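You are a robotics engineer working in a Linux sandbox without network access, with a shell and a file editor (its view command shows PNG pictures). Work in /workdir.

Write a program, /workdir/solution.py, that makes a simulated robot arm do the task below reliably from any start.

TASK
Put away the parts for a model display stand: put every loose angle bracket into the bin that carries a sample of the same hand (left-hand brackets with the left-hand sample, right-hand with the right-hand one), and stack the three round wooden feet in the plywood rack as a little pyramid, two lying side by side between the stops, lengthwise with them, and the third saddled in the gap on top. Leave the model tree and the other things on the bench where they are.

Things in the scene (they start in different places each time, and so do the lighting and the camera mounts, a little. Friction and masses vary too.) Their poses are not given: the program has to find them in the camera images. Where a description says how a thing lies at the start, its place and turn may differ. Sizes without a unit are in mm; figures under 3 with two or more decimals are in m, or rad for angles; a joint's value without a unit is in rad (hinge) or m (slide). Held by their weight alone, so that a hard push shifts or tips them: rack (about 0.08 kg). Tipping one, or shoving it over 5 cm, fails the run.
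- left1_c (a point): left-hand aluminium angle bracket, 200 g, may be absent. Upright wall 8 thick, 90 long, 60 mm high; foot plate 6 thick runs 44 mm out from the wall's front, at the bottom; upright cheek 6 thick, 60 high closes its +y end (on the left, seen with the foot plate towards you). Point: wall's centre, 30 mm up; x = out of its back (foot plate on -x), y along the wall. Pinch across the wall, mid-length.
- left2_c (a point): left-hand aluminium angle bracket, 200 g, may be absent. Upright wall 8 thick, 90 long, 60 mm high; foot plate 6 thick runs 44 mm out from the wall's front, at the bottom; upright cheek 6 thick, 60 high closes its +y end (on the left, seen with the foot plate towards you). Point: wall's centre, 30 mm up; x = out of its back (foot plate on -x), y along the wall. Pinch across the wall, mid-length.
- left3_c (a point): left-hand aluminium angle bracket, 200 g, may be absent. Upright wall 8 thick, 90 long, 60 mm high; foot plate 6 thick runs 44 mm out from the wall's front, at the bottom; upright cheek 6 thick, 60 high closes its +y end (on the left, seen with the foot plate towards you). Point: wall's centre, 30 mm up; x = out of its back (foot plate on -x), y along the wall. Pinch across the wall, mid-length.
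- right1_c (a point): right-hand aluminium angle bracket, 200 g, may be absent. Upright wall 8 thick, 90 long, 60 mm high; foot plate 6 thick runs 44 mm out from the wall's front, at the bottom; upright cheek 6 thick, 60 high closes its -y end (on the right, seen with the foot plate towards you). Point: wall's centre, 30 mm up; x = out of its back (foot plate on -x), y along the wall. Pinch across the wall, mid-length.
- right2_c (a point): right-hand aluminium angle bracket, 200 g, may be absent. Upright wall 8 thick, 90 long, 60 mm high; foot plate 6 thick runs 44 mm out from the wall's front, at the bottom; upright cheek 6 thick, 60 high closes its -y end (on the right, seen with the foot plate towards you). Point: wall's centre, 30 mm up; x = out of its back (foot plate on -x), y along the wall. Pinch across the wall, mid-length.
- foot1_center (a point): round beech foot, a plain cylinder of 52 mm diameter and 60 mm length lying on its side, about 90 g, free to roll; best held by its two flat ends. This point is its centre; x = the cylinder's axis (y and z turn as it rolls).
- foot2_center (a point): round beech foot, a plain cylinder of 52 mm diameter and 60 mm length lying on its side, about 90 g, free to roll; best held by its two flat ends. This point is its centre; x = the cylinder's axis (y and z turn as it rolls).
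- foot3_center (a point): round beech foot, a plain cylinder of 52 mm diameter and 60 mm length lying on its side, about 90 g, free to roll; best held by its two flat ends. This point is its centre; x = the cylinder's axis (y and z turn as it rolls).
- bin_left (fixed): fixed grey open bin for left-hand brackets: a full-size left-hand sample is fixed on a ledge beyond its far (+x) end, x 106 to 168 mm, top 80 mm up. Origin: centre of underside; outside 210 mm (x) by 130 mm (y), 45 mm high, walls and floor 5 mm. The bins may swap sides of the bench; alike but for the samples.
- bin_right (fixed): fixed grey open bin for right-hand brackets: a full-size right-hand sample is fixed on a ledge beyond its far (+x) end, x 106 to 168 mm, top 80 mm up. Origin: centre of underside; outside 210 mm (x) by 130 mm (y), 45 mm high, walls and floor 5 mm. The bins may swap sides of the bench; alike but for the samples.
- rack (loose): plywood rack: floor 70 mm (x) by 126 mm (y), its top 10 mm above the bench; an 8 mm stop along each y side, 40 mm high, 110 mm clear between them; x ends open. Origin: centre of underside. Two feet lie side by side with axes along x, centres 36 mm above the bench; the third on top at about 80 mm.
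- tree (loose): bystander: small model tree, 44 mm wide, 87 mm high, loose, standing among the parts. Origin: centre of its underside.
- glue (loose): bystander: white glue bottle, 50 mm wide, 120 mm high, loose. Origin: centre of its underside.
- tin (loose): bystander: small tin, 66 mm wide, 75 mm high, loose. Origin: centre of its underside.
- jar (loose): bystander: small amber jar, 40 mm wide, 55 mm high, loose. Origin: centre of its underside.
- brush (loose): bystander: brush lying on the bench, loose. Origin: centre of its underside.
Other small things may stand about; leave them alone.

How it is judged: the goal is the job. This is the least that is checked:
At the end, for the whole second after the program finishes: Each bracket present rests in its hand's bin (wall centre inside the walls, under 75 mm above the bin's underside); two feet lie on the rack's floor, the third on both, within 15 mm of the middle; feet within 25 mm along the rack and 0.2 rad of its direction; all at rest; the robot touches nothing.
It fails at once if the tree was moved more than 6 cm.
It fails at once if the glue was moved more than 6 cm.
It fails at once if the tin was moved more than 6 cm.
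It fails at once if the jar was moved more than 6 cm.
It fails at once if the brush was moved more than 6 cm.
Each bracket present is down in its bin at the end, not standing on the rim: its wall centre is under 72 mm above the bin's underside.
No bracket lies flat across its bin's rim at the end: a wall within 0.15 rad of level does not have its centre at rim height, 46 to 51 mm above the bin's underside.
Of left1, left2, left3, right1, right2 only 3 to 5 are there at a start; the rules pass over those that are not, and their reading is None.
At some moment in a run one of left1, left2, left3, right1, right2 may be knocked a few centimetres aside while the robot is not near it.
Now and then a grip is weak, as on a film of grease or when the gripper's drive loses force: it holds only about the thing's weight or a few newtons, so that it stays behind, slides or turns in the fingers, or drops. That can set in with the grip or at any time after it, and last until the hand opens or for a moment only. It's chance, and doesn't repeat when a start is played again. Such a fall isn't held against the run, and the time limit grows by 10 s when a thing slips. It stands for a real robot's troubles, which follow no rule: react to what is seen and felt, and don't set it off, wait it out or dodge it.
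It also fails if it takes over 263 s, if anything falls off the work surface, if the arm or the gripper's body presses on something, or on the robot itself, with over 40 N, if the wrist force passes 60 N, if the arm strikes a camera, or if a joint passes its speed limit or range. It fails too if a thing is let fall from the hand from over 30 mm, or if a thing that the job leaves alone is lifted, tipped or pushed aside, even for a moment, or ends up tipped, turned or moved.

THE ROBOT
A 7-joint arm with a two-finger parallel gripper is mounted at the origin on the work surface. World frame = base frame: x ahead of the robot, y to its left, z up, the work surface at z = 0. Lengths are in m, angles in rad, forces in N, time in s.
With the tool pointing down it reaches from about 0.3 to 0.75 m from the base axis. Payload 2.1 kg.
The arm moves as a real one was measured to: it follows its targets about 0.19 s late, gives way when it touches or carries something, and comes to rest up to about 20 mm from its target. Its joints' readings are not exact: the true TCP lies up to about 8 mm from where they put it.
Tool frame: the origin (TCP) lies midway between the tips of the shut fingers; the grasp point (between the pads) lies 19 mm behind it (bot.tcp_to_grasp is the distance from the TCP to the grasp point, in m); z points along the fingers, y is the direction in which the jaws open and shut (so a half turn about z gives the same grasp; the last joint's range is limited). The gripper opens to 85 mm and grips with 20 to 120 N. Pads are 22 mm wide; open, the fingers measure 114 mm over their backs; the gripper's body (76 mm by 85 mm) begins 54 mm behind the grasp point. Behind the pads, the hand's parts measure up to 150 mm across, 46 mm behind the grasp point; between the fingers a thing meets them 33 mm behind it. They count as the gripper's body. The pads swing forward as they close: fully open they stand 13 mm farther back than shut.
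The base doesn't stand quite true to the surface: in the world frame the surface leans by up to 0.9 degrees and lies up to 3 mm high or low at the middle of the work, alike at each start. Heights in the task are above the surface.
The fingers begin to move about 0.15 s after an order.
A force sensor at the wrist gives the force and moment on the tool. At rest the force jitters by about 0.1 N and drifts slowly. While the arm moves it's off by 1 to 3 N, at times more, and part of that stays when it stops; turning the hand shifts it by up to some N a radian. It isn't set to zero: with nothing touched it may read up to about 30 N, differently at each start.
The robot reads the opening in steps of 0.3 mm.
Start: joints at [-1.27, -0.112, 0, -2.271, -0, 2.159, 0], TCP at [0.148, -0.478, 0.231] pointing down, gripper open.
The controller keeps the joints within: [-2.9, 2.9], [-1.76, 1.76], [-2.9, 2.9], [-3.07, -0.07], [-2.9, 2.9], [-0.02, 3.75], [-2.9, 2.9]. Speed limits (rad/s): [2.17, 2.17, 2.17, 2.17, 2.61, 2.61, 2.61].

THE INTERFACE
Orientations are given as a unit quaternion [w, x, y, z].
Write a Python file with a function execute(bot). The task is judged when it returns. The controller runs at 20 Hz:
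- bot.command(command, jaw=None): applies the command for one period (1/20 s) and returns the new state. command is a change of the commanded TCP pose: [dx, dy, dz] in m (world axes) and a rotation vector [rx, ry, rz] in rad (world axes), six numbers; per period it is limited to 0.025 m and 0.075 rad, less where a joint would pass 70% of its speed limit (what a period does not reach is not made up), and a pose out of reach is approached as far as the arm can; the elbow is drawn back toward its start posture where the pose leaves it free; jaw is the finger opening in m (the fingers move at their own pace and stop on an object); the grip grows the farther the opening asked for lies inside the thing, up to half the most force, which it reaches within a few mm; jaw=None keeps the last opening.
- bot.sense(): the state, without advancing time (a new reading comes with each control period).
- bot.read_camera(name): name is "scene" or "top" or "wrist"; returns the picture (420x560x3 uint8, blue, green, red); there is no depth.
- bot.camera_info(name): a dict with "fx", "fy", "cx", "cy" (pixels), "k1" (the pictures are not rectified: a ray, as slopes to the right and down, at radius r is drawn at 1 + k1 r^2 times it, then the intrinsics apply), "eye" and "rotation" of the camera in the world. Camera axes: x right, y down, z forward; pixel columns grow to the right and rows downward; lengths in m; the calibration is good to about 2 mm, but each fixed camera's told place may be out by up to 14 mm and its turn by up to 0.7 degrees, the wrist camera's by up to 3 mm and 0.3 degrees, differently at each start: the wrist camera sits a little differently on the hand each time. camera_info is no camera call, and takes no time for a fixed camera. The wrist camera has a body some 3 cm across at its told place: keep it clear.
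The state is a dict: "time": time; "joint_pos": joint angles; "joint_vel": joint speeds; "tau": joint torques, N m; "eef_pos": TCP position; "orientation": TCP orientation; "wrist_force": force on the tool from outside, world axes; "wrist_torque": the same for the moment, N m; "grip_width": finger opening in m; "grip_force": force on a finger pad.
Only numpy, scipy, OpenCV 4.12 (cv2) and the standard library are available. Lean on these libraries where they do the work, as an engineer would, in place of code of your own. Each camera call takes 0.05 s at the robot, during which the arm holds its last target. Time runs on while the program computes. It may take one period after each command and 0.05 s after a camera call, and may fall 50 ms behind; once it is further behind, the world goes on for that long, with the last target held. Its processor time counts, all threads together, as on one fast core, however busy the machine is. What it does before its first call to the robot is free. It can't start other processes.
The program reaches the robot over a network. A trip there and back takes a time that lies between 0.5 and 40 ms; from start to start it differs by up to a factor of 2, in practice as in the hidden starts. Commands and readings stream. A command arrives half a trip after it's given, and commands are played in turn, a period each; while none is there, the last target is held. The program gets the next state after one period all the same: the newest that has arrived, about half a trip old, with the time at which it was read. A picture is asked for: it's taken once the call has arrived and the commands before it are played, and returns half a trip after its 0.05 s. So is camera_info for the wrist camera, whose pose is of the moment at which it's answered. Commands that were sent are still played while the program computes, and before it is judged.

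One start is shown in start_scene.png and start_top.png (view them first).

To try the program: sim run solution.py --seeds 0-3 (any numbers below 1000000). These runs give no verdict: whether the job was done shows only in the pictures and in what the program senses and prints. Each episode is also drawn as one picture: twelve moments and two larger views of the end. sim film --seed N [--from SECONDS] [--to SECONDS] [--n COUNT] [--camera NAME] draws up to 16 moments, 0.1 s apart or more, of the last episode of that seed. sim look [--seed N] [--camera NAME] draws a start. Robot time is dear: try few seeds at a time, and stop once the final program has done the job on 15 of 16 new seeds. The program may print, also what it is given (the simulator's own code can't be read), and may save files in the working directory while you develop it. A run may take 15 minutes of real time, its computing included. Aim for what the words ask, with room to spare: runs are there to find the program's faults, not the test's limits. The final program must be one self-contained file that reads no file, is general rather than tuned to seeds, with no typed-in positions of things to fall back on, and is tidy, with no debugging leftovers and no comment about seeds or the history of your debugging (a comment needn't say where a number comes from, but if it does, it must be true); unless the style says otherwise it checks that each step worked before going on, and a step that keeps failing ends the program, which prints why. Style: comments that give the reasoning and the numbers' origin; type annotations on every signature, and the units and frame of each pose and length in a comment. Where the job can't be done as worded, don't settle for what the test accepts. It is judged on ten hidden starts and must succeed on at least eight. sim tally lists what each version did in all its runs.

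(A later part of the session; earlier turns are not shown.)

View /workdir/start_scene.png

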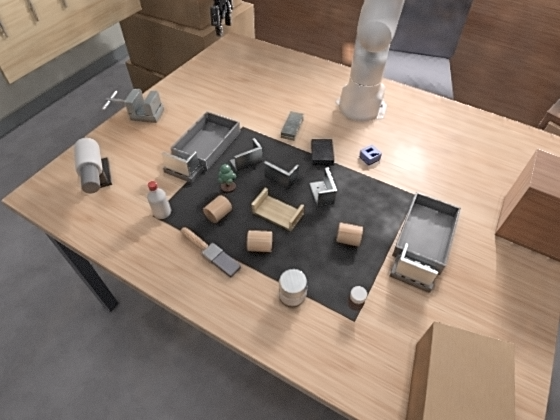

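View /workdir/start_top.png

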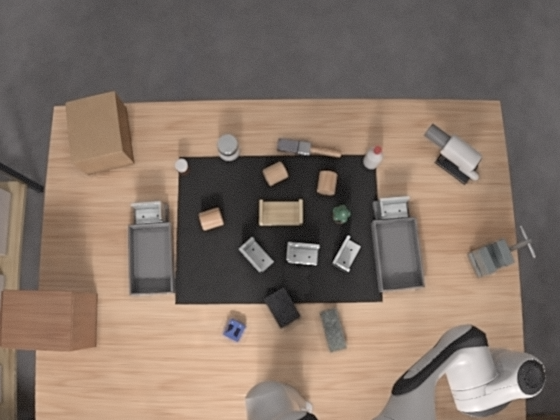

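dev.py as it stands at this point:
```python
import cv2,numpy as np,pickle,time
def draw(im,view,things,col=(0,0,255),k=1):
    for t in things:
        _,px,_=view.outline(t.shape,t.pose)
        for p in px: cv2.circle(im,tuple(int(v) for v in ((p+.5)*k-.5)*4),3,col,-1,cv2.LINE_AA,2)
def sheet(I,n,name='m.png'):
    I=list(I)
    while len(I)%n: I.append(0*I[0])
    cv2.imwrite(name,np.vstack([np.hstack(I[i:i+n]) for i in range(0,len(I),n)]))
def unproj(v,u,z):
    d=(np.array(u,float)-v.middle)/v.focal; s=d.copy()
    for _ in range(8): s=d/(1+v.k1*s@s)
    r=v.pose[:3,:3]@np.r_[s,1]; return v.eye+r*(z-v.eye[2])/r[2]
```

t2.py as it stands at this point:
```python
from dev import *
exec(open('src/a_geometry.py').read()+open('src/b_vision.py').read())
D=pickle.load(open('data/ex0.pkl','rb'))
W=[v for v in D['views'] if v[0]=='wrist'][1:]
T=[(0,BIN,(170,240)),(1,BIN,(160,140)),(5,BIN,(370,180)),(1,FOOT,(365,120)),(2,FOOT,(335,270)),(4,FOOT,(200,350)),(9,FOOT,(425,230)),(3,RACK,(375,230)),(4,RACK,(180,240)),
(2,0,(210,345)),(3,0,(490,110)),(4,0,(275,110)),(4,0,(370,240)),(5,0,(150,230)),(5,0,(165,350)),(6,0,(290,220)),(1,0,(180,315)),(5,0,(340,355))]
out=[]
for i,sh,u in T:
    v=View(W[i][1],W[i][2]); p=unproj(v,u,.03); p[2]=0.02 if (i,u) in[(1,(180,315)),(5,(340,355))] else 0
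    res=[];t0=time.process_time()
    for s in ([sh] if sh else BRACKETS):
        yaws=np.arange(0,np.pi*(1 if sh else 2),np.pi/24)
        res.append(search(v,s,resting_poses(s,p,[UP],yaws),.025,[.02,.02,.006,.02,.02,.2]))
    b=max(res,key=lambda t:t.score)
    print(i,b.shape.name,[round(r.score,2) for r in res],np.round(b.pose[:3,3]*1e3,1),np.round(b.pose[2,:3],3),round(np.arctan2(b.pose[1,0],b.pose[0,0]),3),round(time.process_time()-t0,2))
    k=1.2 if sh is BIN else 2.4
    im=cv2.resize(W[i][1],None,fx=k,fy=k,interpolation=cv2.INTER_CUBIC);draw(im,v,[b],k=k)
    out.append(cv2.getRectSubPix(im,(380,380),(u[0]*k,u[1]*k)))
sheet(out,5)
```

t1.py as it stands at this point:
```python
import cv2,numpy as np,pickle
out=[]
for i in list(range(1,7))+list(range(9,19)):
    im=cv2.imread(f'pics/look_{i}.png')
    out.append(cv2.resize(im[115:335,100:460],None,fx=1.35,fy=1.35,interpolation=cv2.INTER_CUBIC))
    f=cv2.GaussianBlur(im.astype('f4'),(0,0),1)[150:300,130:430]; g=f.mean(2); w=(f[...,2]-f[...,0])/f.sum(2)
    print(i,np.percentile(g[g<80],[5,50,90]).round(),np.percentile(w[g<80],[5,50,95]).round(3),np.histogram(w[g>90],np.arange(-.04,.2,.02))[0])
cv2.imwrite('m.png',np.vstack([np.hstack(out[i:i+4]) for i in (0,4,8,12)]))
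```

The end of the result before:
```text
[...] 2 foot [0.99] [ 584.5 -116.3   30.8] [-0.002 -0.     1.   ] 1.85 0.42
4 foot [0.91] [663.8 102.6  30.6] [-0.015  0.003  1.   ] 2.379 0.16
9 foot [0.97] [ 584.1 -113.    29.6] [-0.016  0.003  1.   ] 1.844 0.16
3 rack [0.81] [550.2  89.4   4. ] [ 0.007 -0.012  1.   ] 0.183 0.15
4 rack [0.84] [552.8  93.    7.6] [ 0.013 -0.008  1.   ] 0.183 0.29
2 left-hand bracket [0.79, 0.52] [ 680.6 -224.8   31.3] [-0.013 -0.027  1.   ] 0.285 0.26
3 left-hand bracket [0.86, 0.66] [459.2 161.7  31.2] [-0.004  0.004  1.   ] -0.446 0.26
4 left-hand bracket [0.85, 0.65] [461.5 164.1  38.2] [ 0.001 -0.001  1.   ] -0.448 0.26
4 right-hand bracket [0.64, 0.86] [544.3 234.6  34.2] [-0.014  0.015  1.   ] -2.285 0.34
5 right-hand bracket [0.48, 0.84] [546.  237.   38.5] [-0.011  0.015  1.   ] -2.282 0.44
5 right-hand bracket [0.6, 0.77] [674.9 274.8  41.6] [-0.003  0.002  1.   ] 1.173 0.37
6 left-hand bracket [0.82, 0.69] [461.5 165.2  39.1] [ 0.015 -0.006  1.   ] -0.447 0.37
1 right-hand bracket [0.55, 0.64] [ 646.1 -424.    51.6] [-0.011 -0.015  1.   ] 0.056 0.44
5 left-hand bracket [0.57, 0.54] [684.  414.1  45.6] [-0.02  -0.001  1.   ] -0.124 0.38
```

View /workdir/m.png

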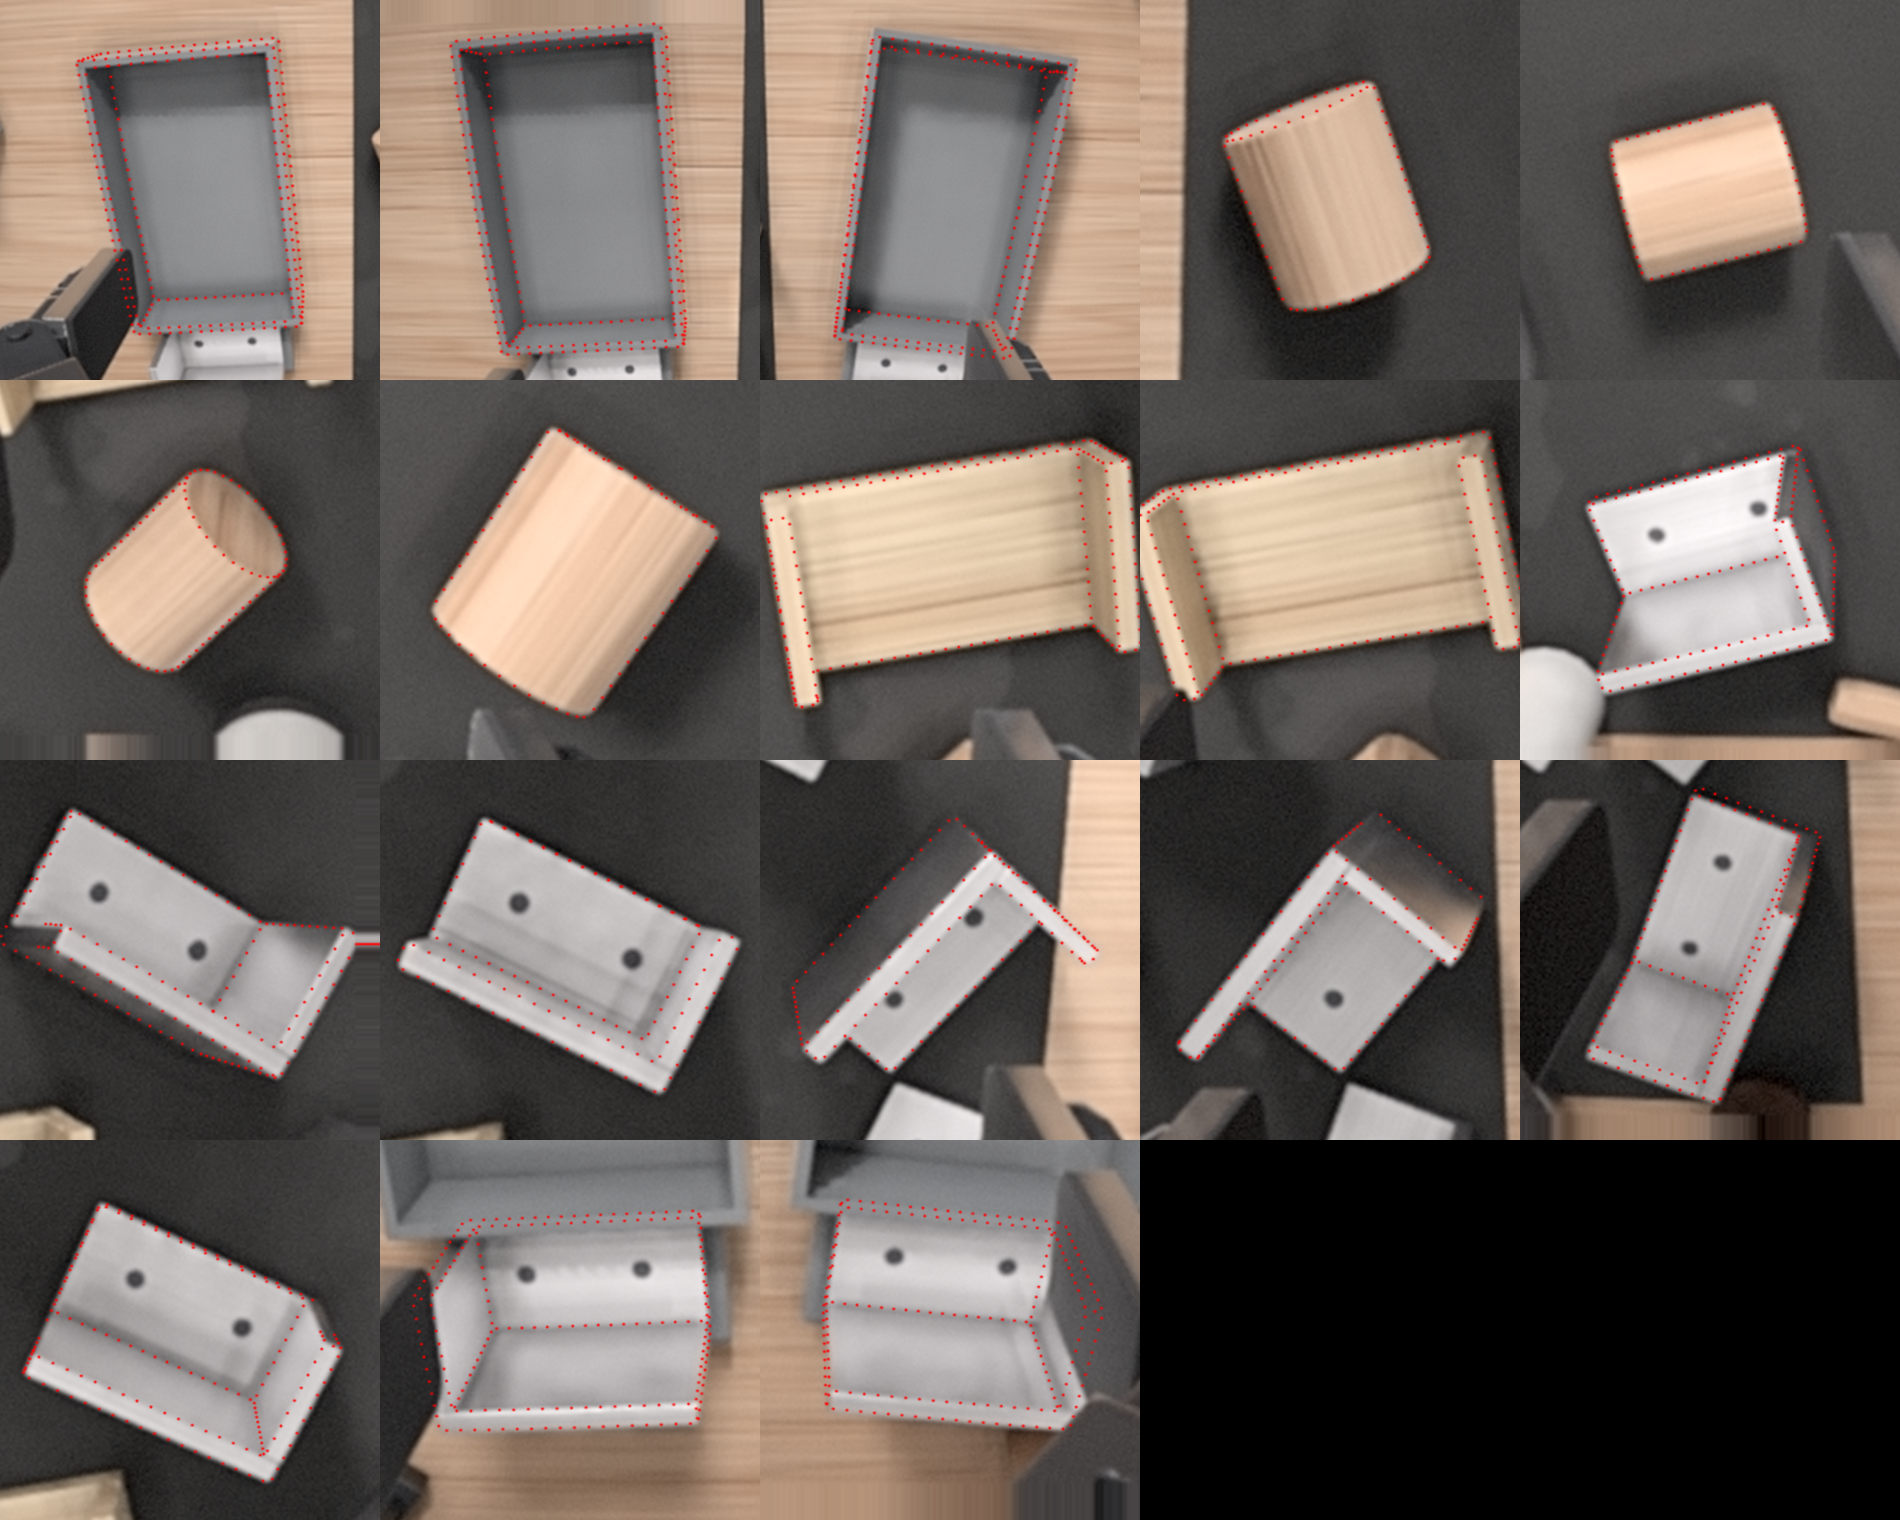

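```bash
cd /workdir; cat > src/c_arm.py <<'E'
# ------------------------------------------------------------------------------------------------
# The hand and the arm
# ------------------------------------------------------------------------------------------------

PERIOD = 0.05  # s
LAG_PERIODS = 4  # the arm follows about 0.19 s late
JAW_OPEN = 0.085  # m
HAND_DOWN = np.diag([1.0, -1.0, -1.0])  # tool frame in the world when pointing down at yaw 0
TRIM_GAIN = 2.5  # 1/s; leaves about 60 degrees of phase margin against the lag


def pad_setback(opening: float) -> float:
    """How far (m) the fingertips stand behind the TCP: they swing on an arc, 13 mm back when open."""
    return 0.013 * (opening / JAW_OPEN) ** 2.4


def hand_boxes(opening: float) -> Array:
    """The hand as boxes (tool frame, m) at this opening (m): the task's sizes, checked in the pictures."""
    inner, tip = opening * 500, -pad_setback(opening) * 1000
    rows = [(-38, 38, -43, 43, -150, -73), (-20, 20, -70, 70, -120, -75), (-92, -38, -30, 30, -165, -122)]
    for s in (-1, 1):
        rows += [(-11, 11, s * inner, s * (inner + 9), tip - 20, tip),
                 (-14, 14, s * inner, s * (inner + 15), tip - 40, tip - 20),
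                 (-20, 20, s * (inner - 4), s * (inner + 33), -75, tip - 42)]
    return boxes_mm(*rows)


@dataclass
class Aim:
    """A TCP pose: position (world frame, m), yaw about the vertical (rad, not wrapped, so that it
    tracks the last joint) and a lean away from the vertical (rotation vector, world frame, rad)."""
    position: Array
    yaw: float
    lean: Array = field(default_factory=lambda: np.zeros(3))

    @property
    def pose(self) -> Array:
        """The tool frame in the world (m)."""
        return make_pose(cv2.Rodrigues(self.lean)[0] @ turn(UP, self.yaw) @ HAND_DOWN, self.position)

    @property
    def vector(self) -> Array:
        """Position, yaw and lean in a row, for interpolation."""
        return np.r_[self.position, self.yaw, self.lean]

    def at_height(self, z: float) -> Aim:
        """The same aim at another height (world frame, m)."""
        return Aim(np.r_[self.position[:2], z], self.yaw, self.lean)


class Arm:
    """Smooth moves, with a slow feedback that removes the millimetres the arm stops short by."""

    def __init__(self, bot: Any) -> None:
        self.bot, self.state = bot, bot.sense()
        self.aim = Aim(self.pose[:3, 3], float(np.arctan2(self.pose[1, 0], self.pose[0, 0])))
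        self.commanded = self.aim.pose
        self.recent = [self.commanded] * (LAG_PERIODS + 1)  # the last aims' poses, oldest first
        self.trim = np.zeros(6)  # added to the aim: world frame, m and rad
        self.jaw = JAW_OPEN  # m, as ordered

    @property
    def pose(self) -> Array:
        """The tool frame in the world (m), as the joints read."""
        return quaternion_pose(self.state["orientation"], self.state["eef_pos"])

    @property
    def opening(self) -> float:
        """The fingers' opening (m)."""
        return float(self.state["grip_width"])

    @property
    def force(self) -> Array:
        """The wrist force (world frame, N), with its unknown offset."""
        return np.array(self.state["wrist_force"])

    @property
    def error(self) -> Array:
        """From where the tool is to where it should be by now (world frame, m and rad)."""
        due, pose = self.recent[0], self.pose
        return np.r_[due[:3, 3] - pose[:3, 3], rotation_vector(due[:3, :3] @ pose[:3, :3].T)]

    def tick(self, gain: float | Array = 0.0) -> None:
        """Commands the aim for one period; `gain` (1/s, one or per axis) integrates the error."""
        limit = np.repeat([0.025, 0.06], 3)
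        self.trim = (self.trim + gain * PERIOD * self.error).clip(-limit, limit)
        aim = self.aim.pose
        wanted = make_pose(cv2.Rodrigues(self.trim[3:])[0] @ aim[:3, :3], aim[:3, 3] + self.trim[:3])
        change = np.r_[wanted[:3, 3] - self.commanded[:3, 3],
                       rotation_vector(wanted[:3, :3] @ self.commanded[:3, :3].T)]
        self.state = self.bot.command(change, self.jaw)
        self.commanded, self.recent = wanted, self.recent[1:] + [aim]

    def hold(self, seconds: float) -> None:
        """Keeps the target as it is."""
        for _ in range(round(seconds / PERIOD)):
            self.tick()

    def move(self, aims: Sequence[Aim], speed: float, gain: float | Array = 0.0,
             stop: Callable[[], bool] | None = None) -> bool:
        """Goes through the aims at up to `speed` (m/s), corners rounded; False if `stop` cut it short."""
        knots = np.array([aim.vector for aim in [self.aim, *aims]])
        legs = np.diff(knots, axis=0)
        # The turning rates (rad/s) keep the joints below the 70% at which commands are cut.
        seconds = np.max([np.linalg.norm(legs[:, :3], axis=1) / speed, np.abs(legs[:, 3]) / 1.2,
                          np.linalg.norm(legs[:, 4:], axis=1) / 0.7], axis=0) + 1e-6
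        times = np.r_[0, np.cumsum(seconds)]
        ramp = int(np.clip(speed / 0.04, 3, 9))  # periods; under 1 m/s2 of acceleration
        clock = np.arange(-ramp, np.ceil(times[-1] / PERIOD) + ramp) * PERIOD
        path = np.array([np.convolve(np.interp(clock, times, column), np.ones(ramp) / ramp, "valid")
                         for column in knots.T]).T
        for row in path[2:]:
            self.aim = Aim(row[:3], float(row[3]), row[4:])
            self.tick(gain)
            if stop is not None and stop():
                return False
        return True

    def settle(self, tolerance: float, patience: float = 1.5) -> None:
        """Waits until the TCP is still and within `tolerance` (m) of the aim, `patience` (s) at most."""
        for count in range(round(patience / PERIOD)):
            before = self.pose[:3, 3]
            arrived = np.abs(self.recent[0] - self.recent[-1]).max() < 5e-4
            self.tick(TRIM_GAIN * arrived)
            still = np.linalg.norm(self.pose[:3, 3] - before) < 0.012 * PERIOD
            error = self.error * np.repeat([1, 0.12], 3)  # a turn counts as at 0.12 m from the TCP
            if arrived and still and np.linalg.norm(error) < tolerance:
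                return

    def look(self) -> View:
        """A wrist picture with the hand masked out."""
        view = View(self.bot.read_camera("wrist"), self.bot.camera_info("wrist"))
        self.state = self.bot.sense()
        fingers = hand_boxes(self.opening)[3:]
        view.cover(transform(self.pose, box_corners(box)) for box in fingers)
        return view


E
cat > src/d_map.py <<'E'
# ------------------------------------------------------------------------------------------------
# The bench from above: where to look closer, and what to keep away from
# ------------------------------------------------------------------------------------------------

CELL = 0.0025  # m, about one pixel of the top camera


def disc(radius: float) -> Array:
    """A round kernel of this radius (m) in map cells."""
    return cv2.getStructuringElement(cv2.MORPH_ELLIPSE, (2 * round(radius / CELL) + 1,) * 2)


class BenchMap:
    """The top picture laid flat on a grid of world x, y over the arm's reach."""

    def __init__(self, view: View) -> None:
        xs, ys = np.arange(0.2, 0.9, CELL), np.arange(-0.62, 0.62, CELL)
        # Laid 30 mm up, half the parts' height, so that parallax errs least.
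        self.points = np.stack(np.meshgrid(xs, ys, [0.03], indexing="ij"), axis=-1)[:, :, 0]
        self.image = cv2.remap(view.image, view.project(self.points).astype(np.float32), None, cv2.INTER_LINEAR)
        grey, warm = self.image.mean(axis=2), warmth(self.image) > 0.06
        dark = grey < 1.4 * np.median(grey[~warm])  # most of what is not wood is mat
        blue, green, red = self.image.transpose(2, 0, 1)
        self.coloured = (green > 1.12 * red) | (blue > 1.2 * red)
        self.metal = ~dark & ~warm & ~self.coloured
        self.wood = ~dark & warm
        self.mat = self._mat_area(dark)

    @staticmethod
    def _mat_area(dark: Array) -> Array:
        """The mat's rectangle: the largest dark patch, its holes filled and dark neighbours shaved off."""
        filled = ndimage.distance_transform_edt(ndimage.distance_transform_edt(~dark) < 0.05 / CELL)
        labels, _ = ndimage.label(filled > (0.05 + 0.1) / CELL)
        core = labels == np.bincount(labels[labels > 0]).argmax()
        middle, size, angle = cv2.minAreaRect(cv2.findNonZero(core.astype(np.uint8)))
        area = np.zeros(dark.shape, np.uint8)
        corners = cv2.boxPoints((middle, tuple(np.add(size, 2 * 0.092 / CELL)), angle))
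        return cv2.fillConvexPoly(area, corners.astype(np.int32), 1) > 0

    def footprint(self, points: Array, margin: float) -> Array:
        """The cells under the convex hull of world points (m), `margin` (m) wider."""
        cells = ((points - self.points[0, 0])[:, 1::-1] / CELL).astype(np.int32)
        area, hull = np.zeros(self.mat.shape, np.uint8), cv2.convexHull(cells)
        cv2.fillConvexPoly(area, hull, 1)
        return cv2.polylines(area, [hull], True, 1, max(1, round(2 * margin / CELL))) > 0

    def peaks(self, mask: Array, width: float, share: float, apart: float) -> list[Array]:
        """Places (world frame, m), best first and `apart` (m), where the mask fills `share` of a
        square of this `width` (m)."""
        cells = round(width / CELL)
        density = cv2.blur(mask.astype(np.float32), (cells, cells), borderType=cv2.BORDER_CONSTANT)
        # The smoothing term finds the middle of a plateau.
        rank = np.where(density > share, density + cv2.GaussianBlur(density, (0, 0), cells / 3), 0)
        found = []
        while rank.max() > 0:
            row, column = np.unravel_index(rank.argmax(), rank.shape)
            found.append(self.points[row, column] * [1, 1, 0])
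            cv2.circle(rank, (int(column), int(row)), round(apart / CELL), 0, -1)
        return found


E
cat > t3.py <<'E'
from dev import *
exec(''.join(open(f'src/{n}.py').read() for n in('a_geometry','b_vision','c_arm','d_map')))
D=pickle.load(open('data/ex0.pkl','rb'))
W=[v for v in D['views'] if v[0]=='wrist'][1:]
out=[]
for w in W[9:12]:
    v=View(w[1],w[2]);s=w[3];P=quaternion_pose(s['orientation'],s['eef_pos'])
    v.cover(transform(P,box_corners(b)) for b in hand_boxes(s['grip_width'])[3:])
    im=w[1].copy(); im[v.covered>0,2]+=60; out.append(im)
sheet(out,3,'m2.png')
out=[]
for i in list(range(1,7))+list(range(9,19)):
    t0=time.process_time()
    v=View(cv2.imread(f'pics/look_{i}.png'),D['views'][1][2]); m=BenchMap(v)
    im=m.image.astype('u1').copy()
    im[m.metal,0]=255; im[m.coloured,1]=255; im[m.mat&m.wood,2]=255
    cv2.drawContours(im,cv2.findContours(m.mat.astype('u1'),0,1)[0],-1,(0,255,0))
    def mark(ps,c):
        for p in ps: cv2.circle(im,tuple(((p-m.points[0,0])[1::-1]/CELL).astype(int).tolist()),3,c,-1)
    mark(m.peaks(m.metal,.12,.7,.25)[:2],(0,255,255))
    mark(m.peaks(m.metal&m.mat,.045,.5,.05),(0,0,255))
    w=m.wood&m.mat
    mark(m.peaks(w,.04,.5,.06),(0,0,0));mark(m.peaks(w,.09,.4,.3)[:1],(255,0,0))
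    out.append(im[::-1,::-1]); print(round(time.process_time()-t0,2),end=' ')
sheet(out,4)
E
python t3.py
```

View /workdir/m.png

View /workdir/m2.png

```text
0.11 0.86 0.12 0.13 0.12 0.27 0.13 0.13 0.28 0.11 0.07 0.08 0.07 0.07 0.07 0.07
```

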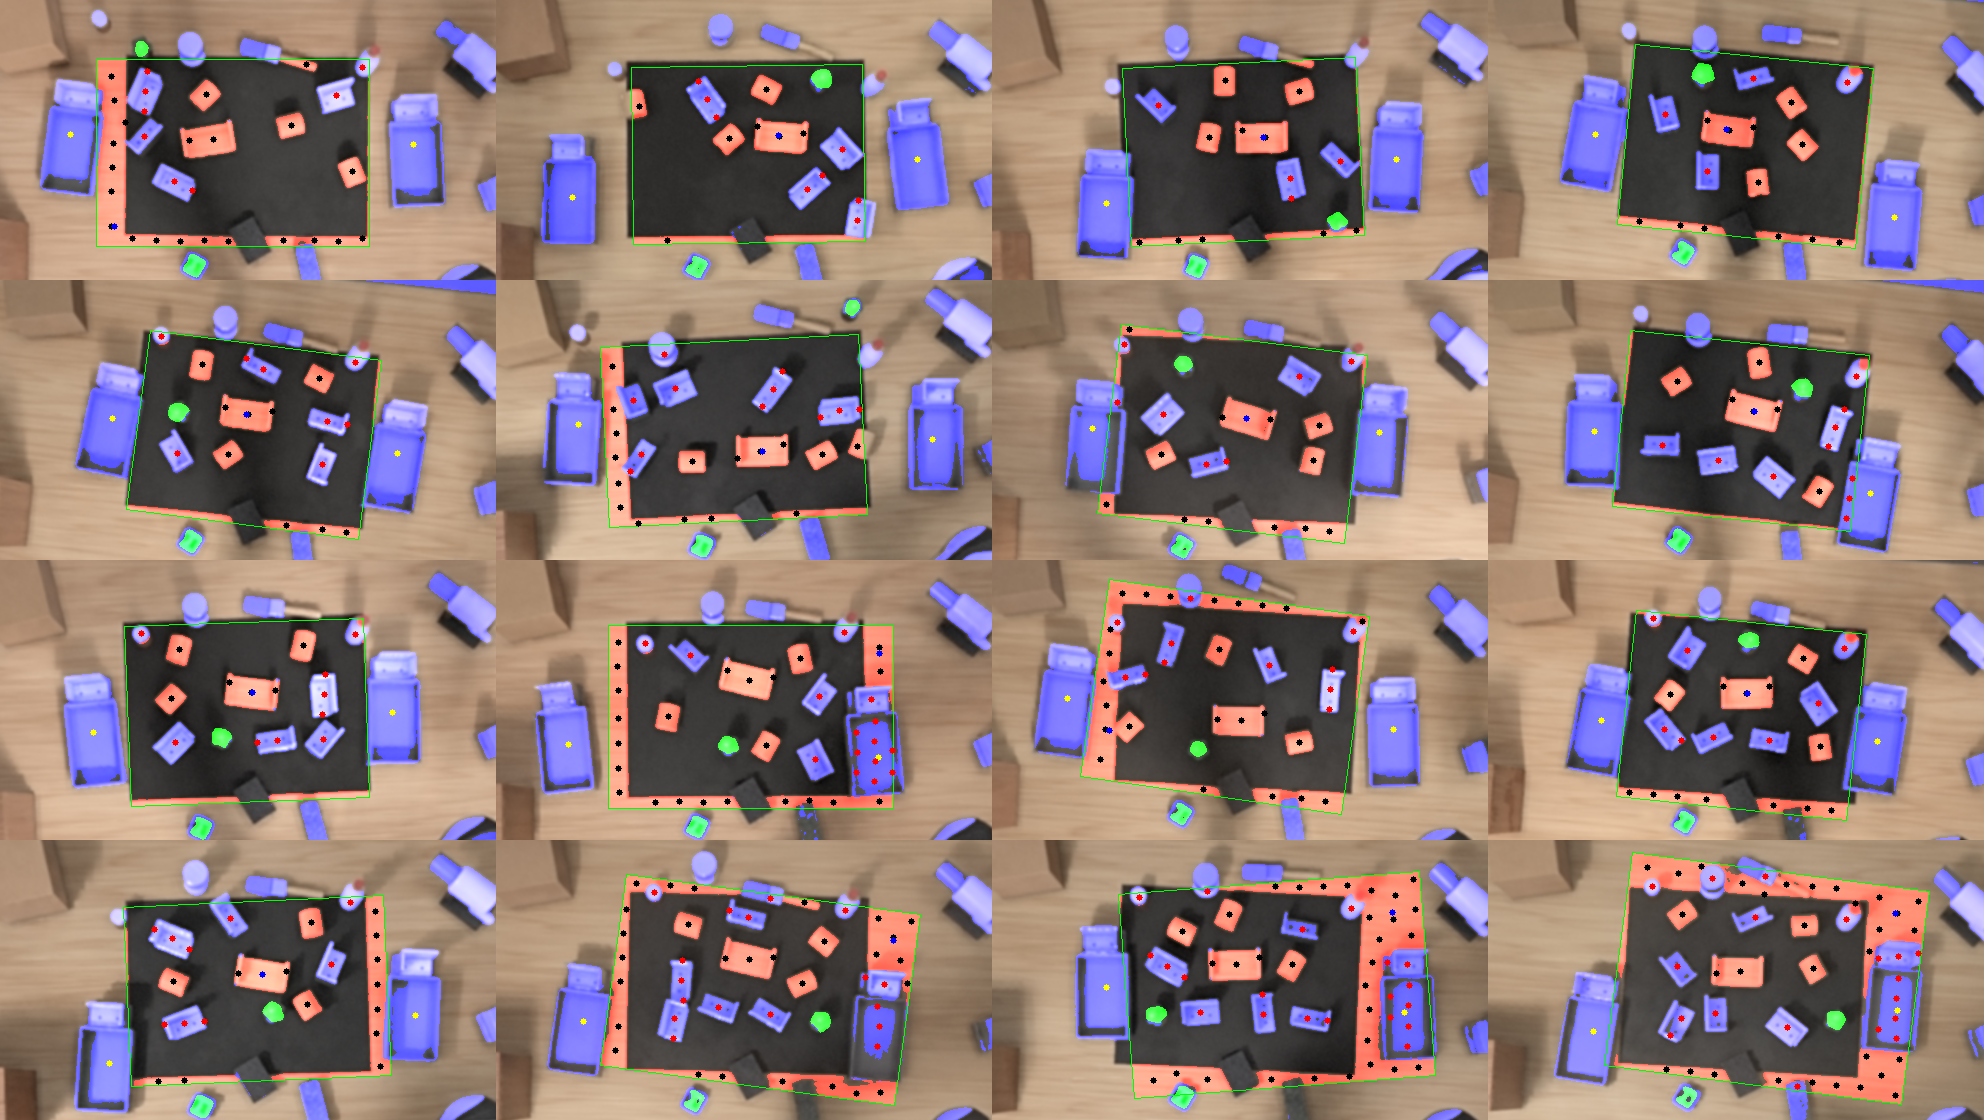

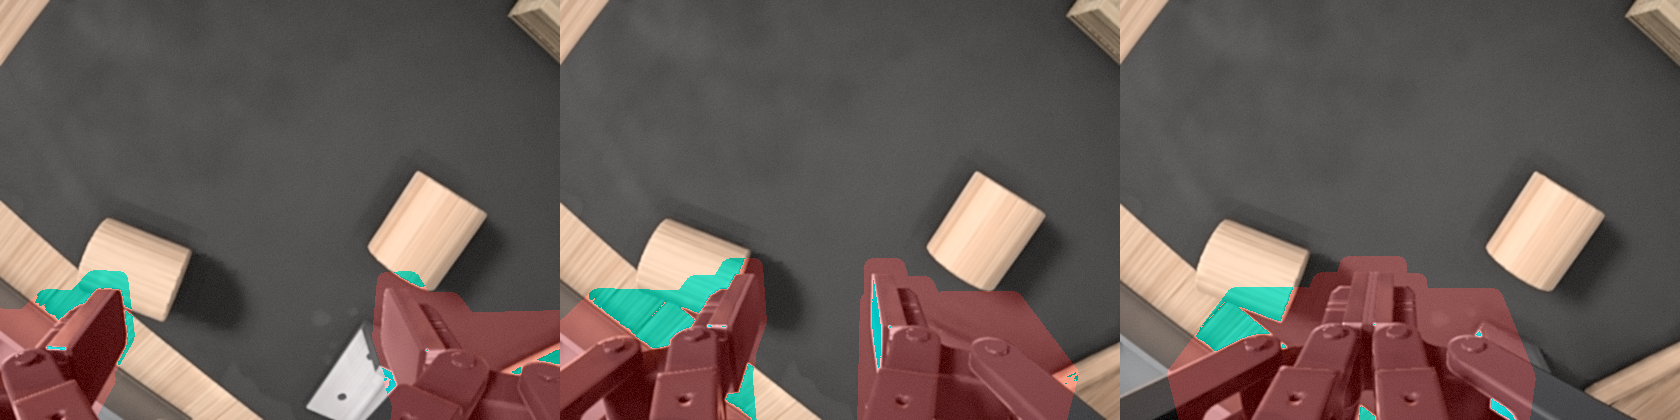

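```bash
cd /workdir; cat > rec.py <<'E'

class Rec:
    def __init__(s,bot): s.b=bot; s.tcp_to_grasp=bot.tcp_to_grasp; s.log=[]; s.views=[]
    def sense(s): return s.b.sense()
    def command(s,c,jaw=None):
        st=s.b.command(c,jaw); s.log.append((np.array(c),jaw,st)); return st
    def read_camera(s,n): s.im=s.b.read_camera(n); return s.im
    def camera_info(s,n):
        ci=s.b.camera_info(n); s.views.append((n,s.im,ci,s.b.sense())); return ci
    def save(s,**k):
        import pickle,hashlib
        key=hashlib.md5(np.round(s.b.camera_info('top')['eye'],5).tobytes()).hexdigest()[:5]
        pickle.dump(dict(views=s.views,log=s.log,**k),open(f'data/r_{key}.pkl','wb'),4); print('saved',key)
E
cat > ex2_tail.py <<'E'
def execute(bot):
    bot=Rec(bot); bot.read_camera('top'); bot.camera_info('top'); arm=Arm(bot); arm.jaw=0
    f=lambda v:np.round(v,1)
    for (x,y),yaw in [((.42,-.18),0),((.66,-.03),0),((.42,0),1.5),((.40,.26),-1)]:
        t=arm.state['time']
        arm.move([arm.aim.at_height(.15),Aim(np.array([x,y,.15]),yaw)],.35); t1=arm.state['time']; arm.settle(.002)
        print('move',round(t1-t,2),'settle',round(arm.state['time']-t1,2),f(arm.error*1e3)); arm.look()
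        L=[]
        def log(): L.append(np.r_[arm.pose[2,3]*1e3,arm.error*1e3,arm.force]); return False
        g=np.array([1,1,0,1,1,1])*TRIM_GAIN
        arm.move([arm.aim.at_height(.03)],.12,g,log); t1=arm.state['time']; arm.settle(.001);print('settle',round(arm.state['time']-t1,2),f(arm.error*1e3))
        f0=arm.force[2]
        arm.move([arm.aim.at_height(-.03)],.025,g,lambda: log() or arm.force[2]-f0>5)
        for i in range(8): arm.tick(); log()
        L=np.array(L); 
        for r in np.r_[L[:-16:3],L[-16::]]: print('  ',f(r))
    arm.move([arm.aim.at_height(.15)],.3)
    bot.save()
E
cat src/a_geometry.py src/b_vision.py src/c_arm.py rec.py ex2_tail.py > ex2.py; sim run ex2.py --seeds 0
```

```text
seed 0: ran (30.31 s, 0.1 s of it while the program computed)
  peaks (forces smoothed over 0.04 s; joint_speed as a share of its limit): {'wrist_N': 12.95, 'joint_speed': 0.57}
  printed:
    move 1.75 settle 0.85 [ 0.1 -0.6  0.2 -6.3  0.1  2.3]
    settle 1.5 [-0.4  1.1  0.9  5.9 -0.9 -0.2]
       [ 1.499e+02 -6.000e-01 -9.000e-01  1.000e-01 -5.200e+00  1.500e+00
     -7.000e-01 -5.000e-01  5.500e+00 -1.360e+01]
       [149.4  -1.3  -0.5   0.6  -3.1   3.   -3.6  -0.8   5.8 -12.6]
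       [ 1.423e+02 -3.900e+00  1.400e+00 -4.300e+00  8.000e-01  7.800e+00
     -9.800e+00 -1.000e-01  6.300e+00 -1.170e+01]
       [125.1  -4.2   2.6  -5.1   0.2   7.4 -16.7  -0.3   4.7 -13.2]
       [104.6  -2.6   2.6  -2.6  -3.    2.9 -20.5  -1.1   5.1 -13.6]
       [ 85.4  -1.1   2.   -1.4  -3.3  -0.8 -16.1  -0.2   5.5 -14.3]
       [ 67.6  -0.3   1.   -1.6  -1.4  -1.9  -9.6  -0.9   5.3 -12.8]
       [ 50.2   0.1   0.2  -2.2   0.7  -1.5  -4.1  -0.3   5.2 -12.5]
       [ 29.1  -0.5   0.9   0.9   5.   -0.7   2.1  -1.1   5.2 -13. ]
       [ 29.1  -0.6   0.4   0.5   3.8  -0.3   5.2  -1.2   5.5 -13.1]
       [ 29.   -0.7   0.2  -2.8   3.3  -0.2   7.2  -0.9   5.2 -13. ]
       [ 28.5  -0.8   0.2  -6.    3.3   0.5   8.5  -0.5   5.5 -12.7]
       [ 25.9  -0.9   0.1  -7.1   2.7   1.2   9.4  -0.8   6.  -13.2]
       [ 21.8  -0.4  -0.3  -6.8   1.6   0.8   9.9  -1.2   5.1 -12.8]
       [ 17.6   0.2  -0.7  -6.3   0.2   0.1   8.2  -0.8   5.3 -13. ]
       [ 13.7   0.7  -0.7  -6.2  -0.6   0.    5.   -1.4   5.  -12.8]
       [ 10.    1.1  -0.7  -6.2  -0.9   0.2   2.4  -0.2   5.5 -12.7]
       [  8.8   1.2  -0.7  -6.3  -0.9   0.4   1.7  -0.9   5.3 -12.8]
       [  7.6   1.4  -0.7  -6.3  -0.9   0.5   1.2  -1.2   5.3 -13.1]
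       [  6.3   1.5  -0.8  -6.3  -1.    0.6   0.7  -0.8   5.3 -12.8]
       [  5.1   1.6  -0.9  -6.4  -1.    0.6   0.4  -0.6   5.6 -12.4]
       [  3.9   1.7  -0.9  -6.4  -1.    0.7   0.2  -0.9   5.6 -12.5]
       [  3.8   1.5  -0.8  -7.5  -0.4   1.8   0.1  -0.4   5.4 -12.1]
       [ 3.6  1.3 -0.7 -8.6  0.   2.4 -0.1 -4.1  7.  -4. ]
       [ 3.6  1.3 -0.7 -9.9  0.3  2.3 -0.3 -4.2  7.2 -2.8]
       [  3.6   1.3  -0.7 -11.1   0.5   2.2  -0.5  -4.6   7.1  -3.8]
       [  3.6   1.3  -0.7 -12.4   0.8   2.1  -0.7  -4.8   7.3  -2.2]
       [  3.6   1.3  -0.7 -13.6   0.9   2.   -0.8  -4.6   7.3  -2.3]
       [  3.6   1.3  -0.7 -13.6   1.1   1.9  -1.   -4.6   7.3  -1.9]
       [  3.6   1.3  -0.7 -13.6   1.2   1.9  -0.9  -4.8   7.3  -1.6]
       [  3.6   1.3  -0.7 -13.6   1.3   1.9  -0.8  -4.8   7.1  -1.4]
       [  3.6   1.3  -0.7 -13.6   1.3   1.8  -0.7  -5.    7.3  -1. ]
    move 1.65 settle 0.9 [ 0.2  0.1 -1.8  1.5  1.8 -2.6]
    settle 0.45 [ 0.   0.4  0.7  3.5 -1.   0.5]
       [ 1.507e+02  2.000e-01 -1.000e-01 -7.000e-01  3.600e+00 -2.000e-01
     -1.200e+00 -9.000e-01  5.500e+00 -1.280e+01]
       [149.    0.5   0.3   1.    4.9  -2.7  -0.5  -1.4   5.6 -12.7]
       [140.7   2.9   1.1  -2.7   5.7 -15.3   0.4  -1.9   5.9 -11.9]
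       [124.6   3.    1.4  -4.6   5.3 -23.2   0.8  -0.4   5.3 -12.5]
       [104.9  -0.2   1.3  -2.9   4.3 -18.7   0.7  -0.5   4.6 -11.8]
       [ 85.   -2.2   0.9  -1.    3.4 -11.5   0.3  -1.4   4.7 -13.3]
       [ 66.5  -2.3   0.5  -0.5   2.8  -5.6  -0.1  -0.8   5.1 -12.9]
       [ 49.   -1.3   0.3  -1.    2.5  -1.6  -0.4  -1.8   6.2 -13.7]
       [ 29.3  -0.2   0.2   0.7   2.9  -0.3   1.6  -0.8   5.4 -12.8]
       [ 29.3  -0.3   0.    0.3   2.1   0.3   3.4  -0.6   5.4 -12.8]
       [ 29.1  -0.5   0.   -2.9   1.7   1.    5.   -0.6   5.6 -13. ]
       [ 26.9  -0.5  -0.1  -4.4   1.3   1.4   6.1  -0.9   5.1 -12.6]
       [ 22.8  -0.1  -0.2  -4.    1.    0.9   6.8  -0.6   6.  -13.2]
       [ 18.4   0.4  -0.2  -3.4   0.8   0.1   7.3  -0.8   6.2 -13.2]
       [ 14.4   0.7  -0.2  -3.2   0.7  -0.3   7.6  -0.7   5.3 -12.8]
       [ 10.7   1.   -0.3  -3.2   0.7  -0.4   7.8  -0.8   5.9 -12.9]
       [  9.5   1.1  -0.3  -3.3   0.7  -0.3   7.8  -1.    5.4 -13. ]
       [  8.3   1.2  -0.3  -3.3   0.7  -0.3   7.9  -0.8   5.2 -13.1]
       [  7.1   1.3  -0.3  -3.3   0.8  -0.3   7.9  -0.6   5.2 -12.4]
       [  5.8   1.4  -0.3  -3.3   0.8  -0.3   8.   -0.5   4.9 -12.8]
       [  4.6   1.5  -0.3  -3.4   0.8  -0.3   8.   -0.7   5.5 -12.7]
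       [  3.3   1.6  -0.3  -3.3   0.8  -0.3   7.9  -0.7   5.9 -13. ]
       [  3.2   1.3  -0.3  -4.4   0.7   0.8   7.5   0.    5.5 -12.1]
       [ 3.   1.1 -0.3 -5.5  0.7  1.3  6.9 -3.2  5.7 -6.9]
       [ 3.   1.2 -0.3 -6.7  0.5  1.3  6.2 -2.8  5.4 -8. ]
       [ 3.   1.2 -0.3 -8.   0.4  1.3  5.5 -2.9  5.6 -7.3]
       [ 3.   1.2 -0.3 -9.2  0.3  1.3  5.  -3.   5.5 -7.4]
       [  3.    1.2  -0.3 -10.5   0.2   1.3   4.8  -3.1   5.5  -7.2]
       [  3.    1.2  -0.3 -10.5   0.1   1.3   4.6  -3.2   5.7  -6.8]
       [  3.    1.2  -0.3 -10.5   0.1   1.3   4.6  -3.2   5.6  -6.8]
       [  2.9   1.2  -0.3 -10.4   0.1   1.3   4.5  -3.3   5.5  -6.3]
       [  2.9   1.2  -0.3 -10.4   0.1   1.2   4.5  -3.3   5.6  -6.3]
    move 2.1 settle 0.85 [-0.6  0.6  1.4  1.8 -3.  -2.2]
    settle 1.5 [-1.3 -0.1  0.4  0.4 -0.7 -1.3]
       [149.3  -0.    0.2   0.7   1.1  -1.1  -2.1   0.3  -0.3 -13.2]
       [ 1.492e+02  1.000e-01  0.000e+00  8.000e-01  6.000e-01  3.100e+00
     -1.900e+00  1.200e+00 -3.000e-01 -1.280e+01]
       [142.3   1.3  -0.   -4.3   0.2  14.2  -1.8   1.1  -0.5 -12.1]
       [ 1.27e+02  3.70e+00 -4.00e-01 -7.00e+00 -8.00e-01  1.75e+01 -2.20e+00
      4.00e-01 -1.00e-01 -1.15e+01]
       [108.6   4.5  -0.7  -6.6  -2.7  12.9  -2.1   0.3  -0.3 -12.9]
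       [ 89.9   3.7  -1.   -5.9  -4.9   7.1  -1.3   0.3  -0.9 -14.2]
       [ 71.1   3.4  -1.1  -5.1  -6.9   2.7  -0.3   1.   -0.1 -13.8]
       [ 52.8   3.5  -1.3  -4.8  -8.6   0.5   0.6   0.1  -0.1 -13.4]
       [ 29.6  -1.3  -0.1   0.4   0.4  -0.7  -0.3   0.6  -0.4 -13.1]
       [ 29.4  -1.6   0.1   0.2   0.5   0.3   0.5   0.7  -0.5 -12.9]
       [ 27.2  -1.8   0.1  -1.    0.4   1.7   0.8   0.5  -0.1 -13.1]
       [ 23.3  -1.3   0.1  -0.8   0.2   1.4   0.9   0.3  -0.8 -13.4]
       [ 19.1  -0.7   0.   -0.3   0.    0.4   0.8   0.7  -0.8 -12.9]
       [ 15.1  -0.1   0.   -0.1  -0.   -0.1   0.5   1.   -0.8 -13. ]
       [ 12.6   0.2   0.   -0.1   0.   -0.2   0.3   0.3  -0.7 -13.3]
       [ 11.3   0.4   0.   -0.1   0.   -0.1   0.2   0.6  -0.9 -12.8]
       [ 10.1   0.5   0.   -0.1   0.1  -0.1   0.1   0.9  -0.7 -13. ]
       [  8.9   0.6   0.   -0.1   0.1   0.    0.    0.9  -0.7 -13. ]
       [  7.6   0.8   0.   -0.1   0.1   0.1  -0.    0.8  -0.5 -12.9]
       [  6.4   0.9   0.   -0.2   0.1   0.2  -0.1   0.7  -0.6 -13. ]
       [  5.2   1.1   0.   -0.2   0.1   0.3  -0.1   0.9  -0.7 -12.9]
       [ 4.6  0.9  0.  -0.9  0.2  1.3 -0.1 -6.1 -0.  -1.9]
       [ 4.6  1.   0.  -2.1  0.3  1.8 -0.2 -2.2 -0.4 -6.1]
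       [ 4.6  1.   0.  -3.4  0.4  1.8 -0.1 -2.2 -0.6 -5.2]
       [ 4.6  1.   0.  -4.6  0.4  1.8 -0.1 -2.3 -0.3 -5.6]
       [ 4.6  1.   0.  -5.8  0.4  1.8 -0.1 -2.4 -0.4 -5.5]
       [ 4.6  1.   0.  -5.9  0.5  1.8 -0.1 -2.3 -0.4 -5.1]
       [ 4.6  1.   0.  -5.8  0.5  1.8 -0.2 -2.4 -0.4 -5.3]
       [ 4.6  1.   0.  -5.8  0.5  1.8 -0.2 -2.3 -0.4 -5.5]
       [ 4.6  1.   0.  -5.8  0.6  1.8 -0.2 -2.4 -0.5 -5.2]
    move 2.9 settle 0.65 [-0.3  1.2  1.  -2.   9.   1.2]
    settle 0.5 [ 0.7  0.3  0.2  2.8 -2.  -0.6]
       [150.   -0.4   0.7  -0.   -1.1   4.8   1.6   2.6   8.3 -12.8]
       [149.4  -0.3   0.2   0.6  -0.5   2.2   1.7   1.9   8.1 -12.5]
       [141.7   2.1   1.7  -3.7   9.3 -10.    1.7   2.4   8.2 -12.8]
       [126.8   1.3   1.2  -6.8  12.5 -15.9   1.8   2.8   7.9 -13.4]
       [ 1.074e+02 -7.000e-01 -1.000e-01 -5.400e+00  9.200e+00 -1.490e+01
      1.600e+00  3.300e+00  6.500e+00 -1.260e+01]
       [ 87.4  -1.5  -0.4  -3.4   5.6 -11.8   1.3   2.4   9.  -13.3]
       [ 68.9  -1.3  -0.3  -2.9   3.2  -7.1   1.    3.1   8.  -13.7]
       [ 51.3  -0.7  -0.1  -3.3   2.   -2.5   0.7   1.8   8.  -12.9]
       [ 29.9   0.3   0.2   0.1   3.   -0.1  -1.    2.6   7.5 -13.1]
       [ 29.9  -0.5   0.2  -0.3   3.3   2.7  -1.2   2.6   7.8 -13. ]
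       [ 29.4  -1.3   0.3  -3.1   3.1   5.6  -1.2   2.6   8.3 -12.7]
       [ 26.6  -1.3   0.3  -4.1   3.    6.2  -1.2   2.4   7.5 -13.1]
       [ 22.4  -0.7   0.6  -3.6   3.2   5.   -1.2   2.6   7.7 -12.8]
       [ 18.1  -0.1   0.9  -3.1   3.5   3.6  -1.2   3.5   8.2 -13.4]
       [ 14.3   0.5   1.1  -3.    3.5   2.7  -1.2   3.2   8.  -13.4]
       [ 13.    0.6   1.1  -3.    3.4   2.5  -0.9   3.2   7.9 -13.8]
       [ 11.8   0.8   1.2  -3.1   3.1   2.3  -0.3   2.6   7.9 -13.3]
       [ 10.6   0.9   1.1  -3.1   2.7   2.    0.4   2.8   7.7 -13. ]
       [  9.4   1.1   1.1  -3.1   2.3   1.8   1.2   2.7   7.9 -12.7]
       [  8.1   1.3   1.   -3.1   1.8   1.5   1.9   3.3   8.3 -12.4]
       [ 6.9  1.5  1.  -3.2  1.4  1.3  2.6  2.1  7.1 -9.2]
       [ 6.9  1.3  0.9 -4.4  0.9  1.9  3.3  1.7  6.7 -8.7]
       [ 6.9  1.3  0.9 -5.7  1.   1.9  4.   1.   6.8 -6.4]
       [ 6.9  1.3  0.9 -6.9  1.1  1.9  4.5  0.4  6.7 -5.8]
       [ 6.9  1.4  0.9 -8.1  1.3  2.   4.9  0.2  6.4 -4.4]
       [ 6.8  1.4  0.9 -9.3  1.4  2.   5.4  0.1  6.1 -3.4]
       [  6.8   1.4   0.9 -10.6   1.5   2.    6.   -0.3   5.7  -2.4]
       [  6.8   1.4   0.9 -10.6   1.5   2.1   6.5  -0.5   5.4  -1.5]
       [  6.8   1.4   0.9 -10.6   1.6   2.1   7.1  -0.7   5.5  -1.7]
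       [  6.8   1.3   0.9 -10.6   1.6   2.1   7.7  -0.7   5.4  -1.6]
       [  6.8   1.4   0.9 -10.6   1.7   2.1   8.3  -0.5   5.5  -1.3]
    saved aebd5
seed 0 drawn, picture: /workdir/pics/film_2_0.png
1 run
```

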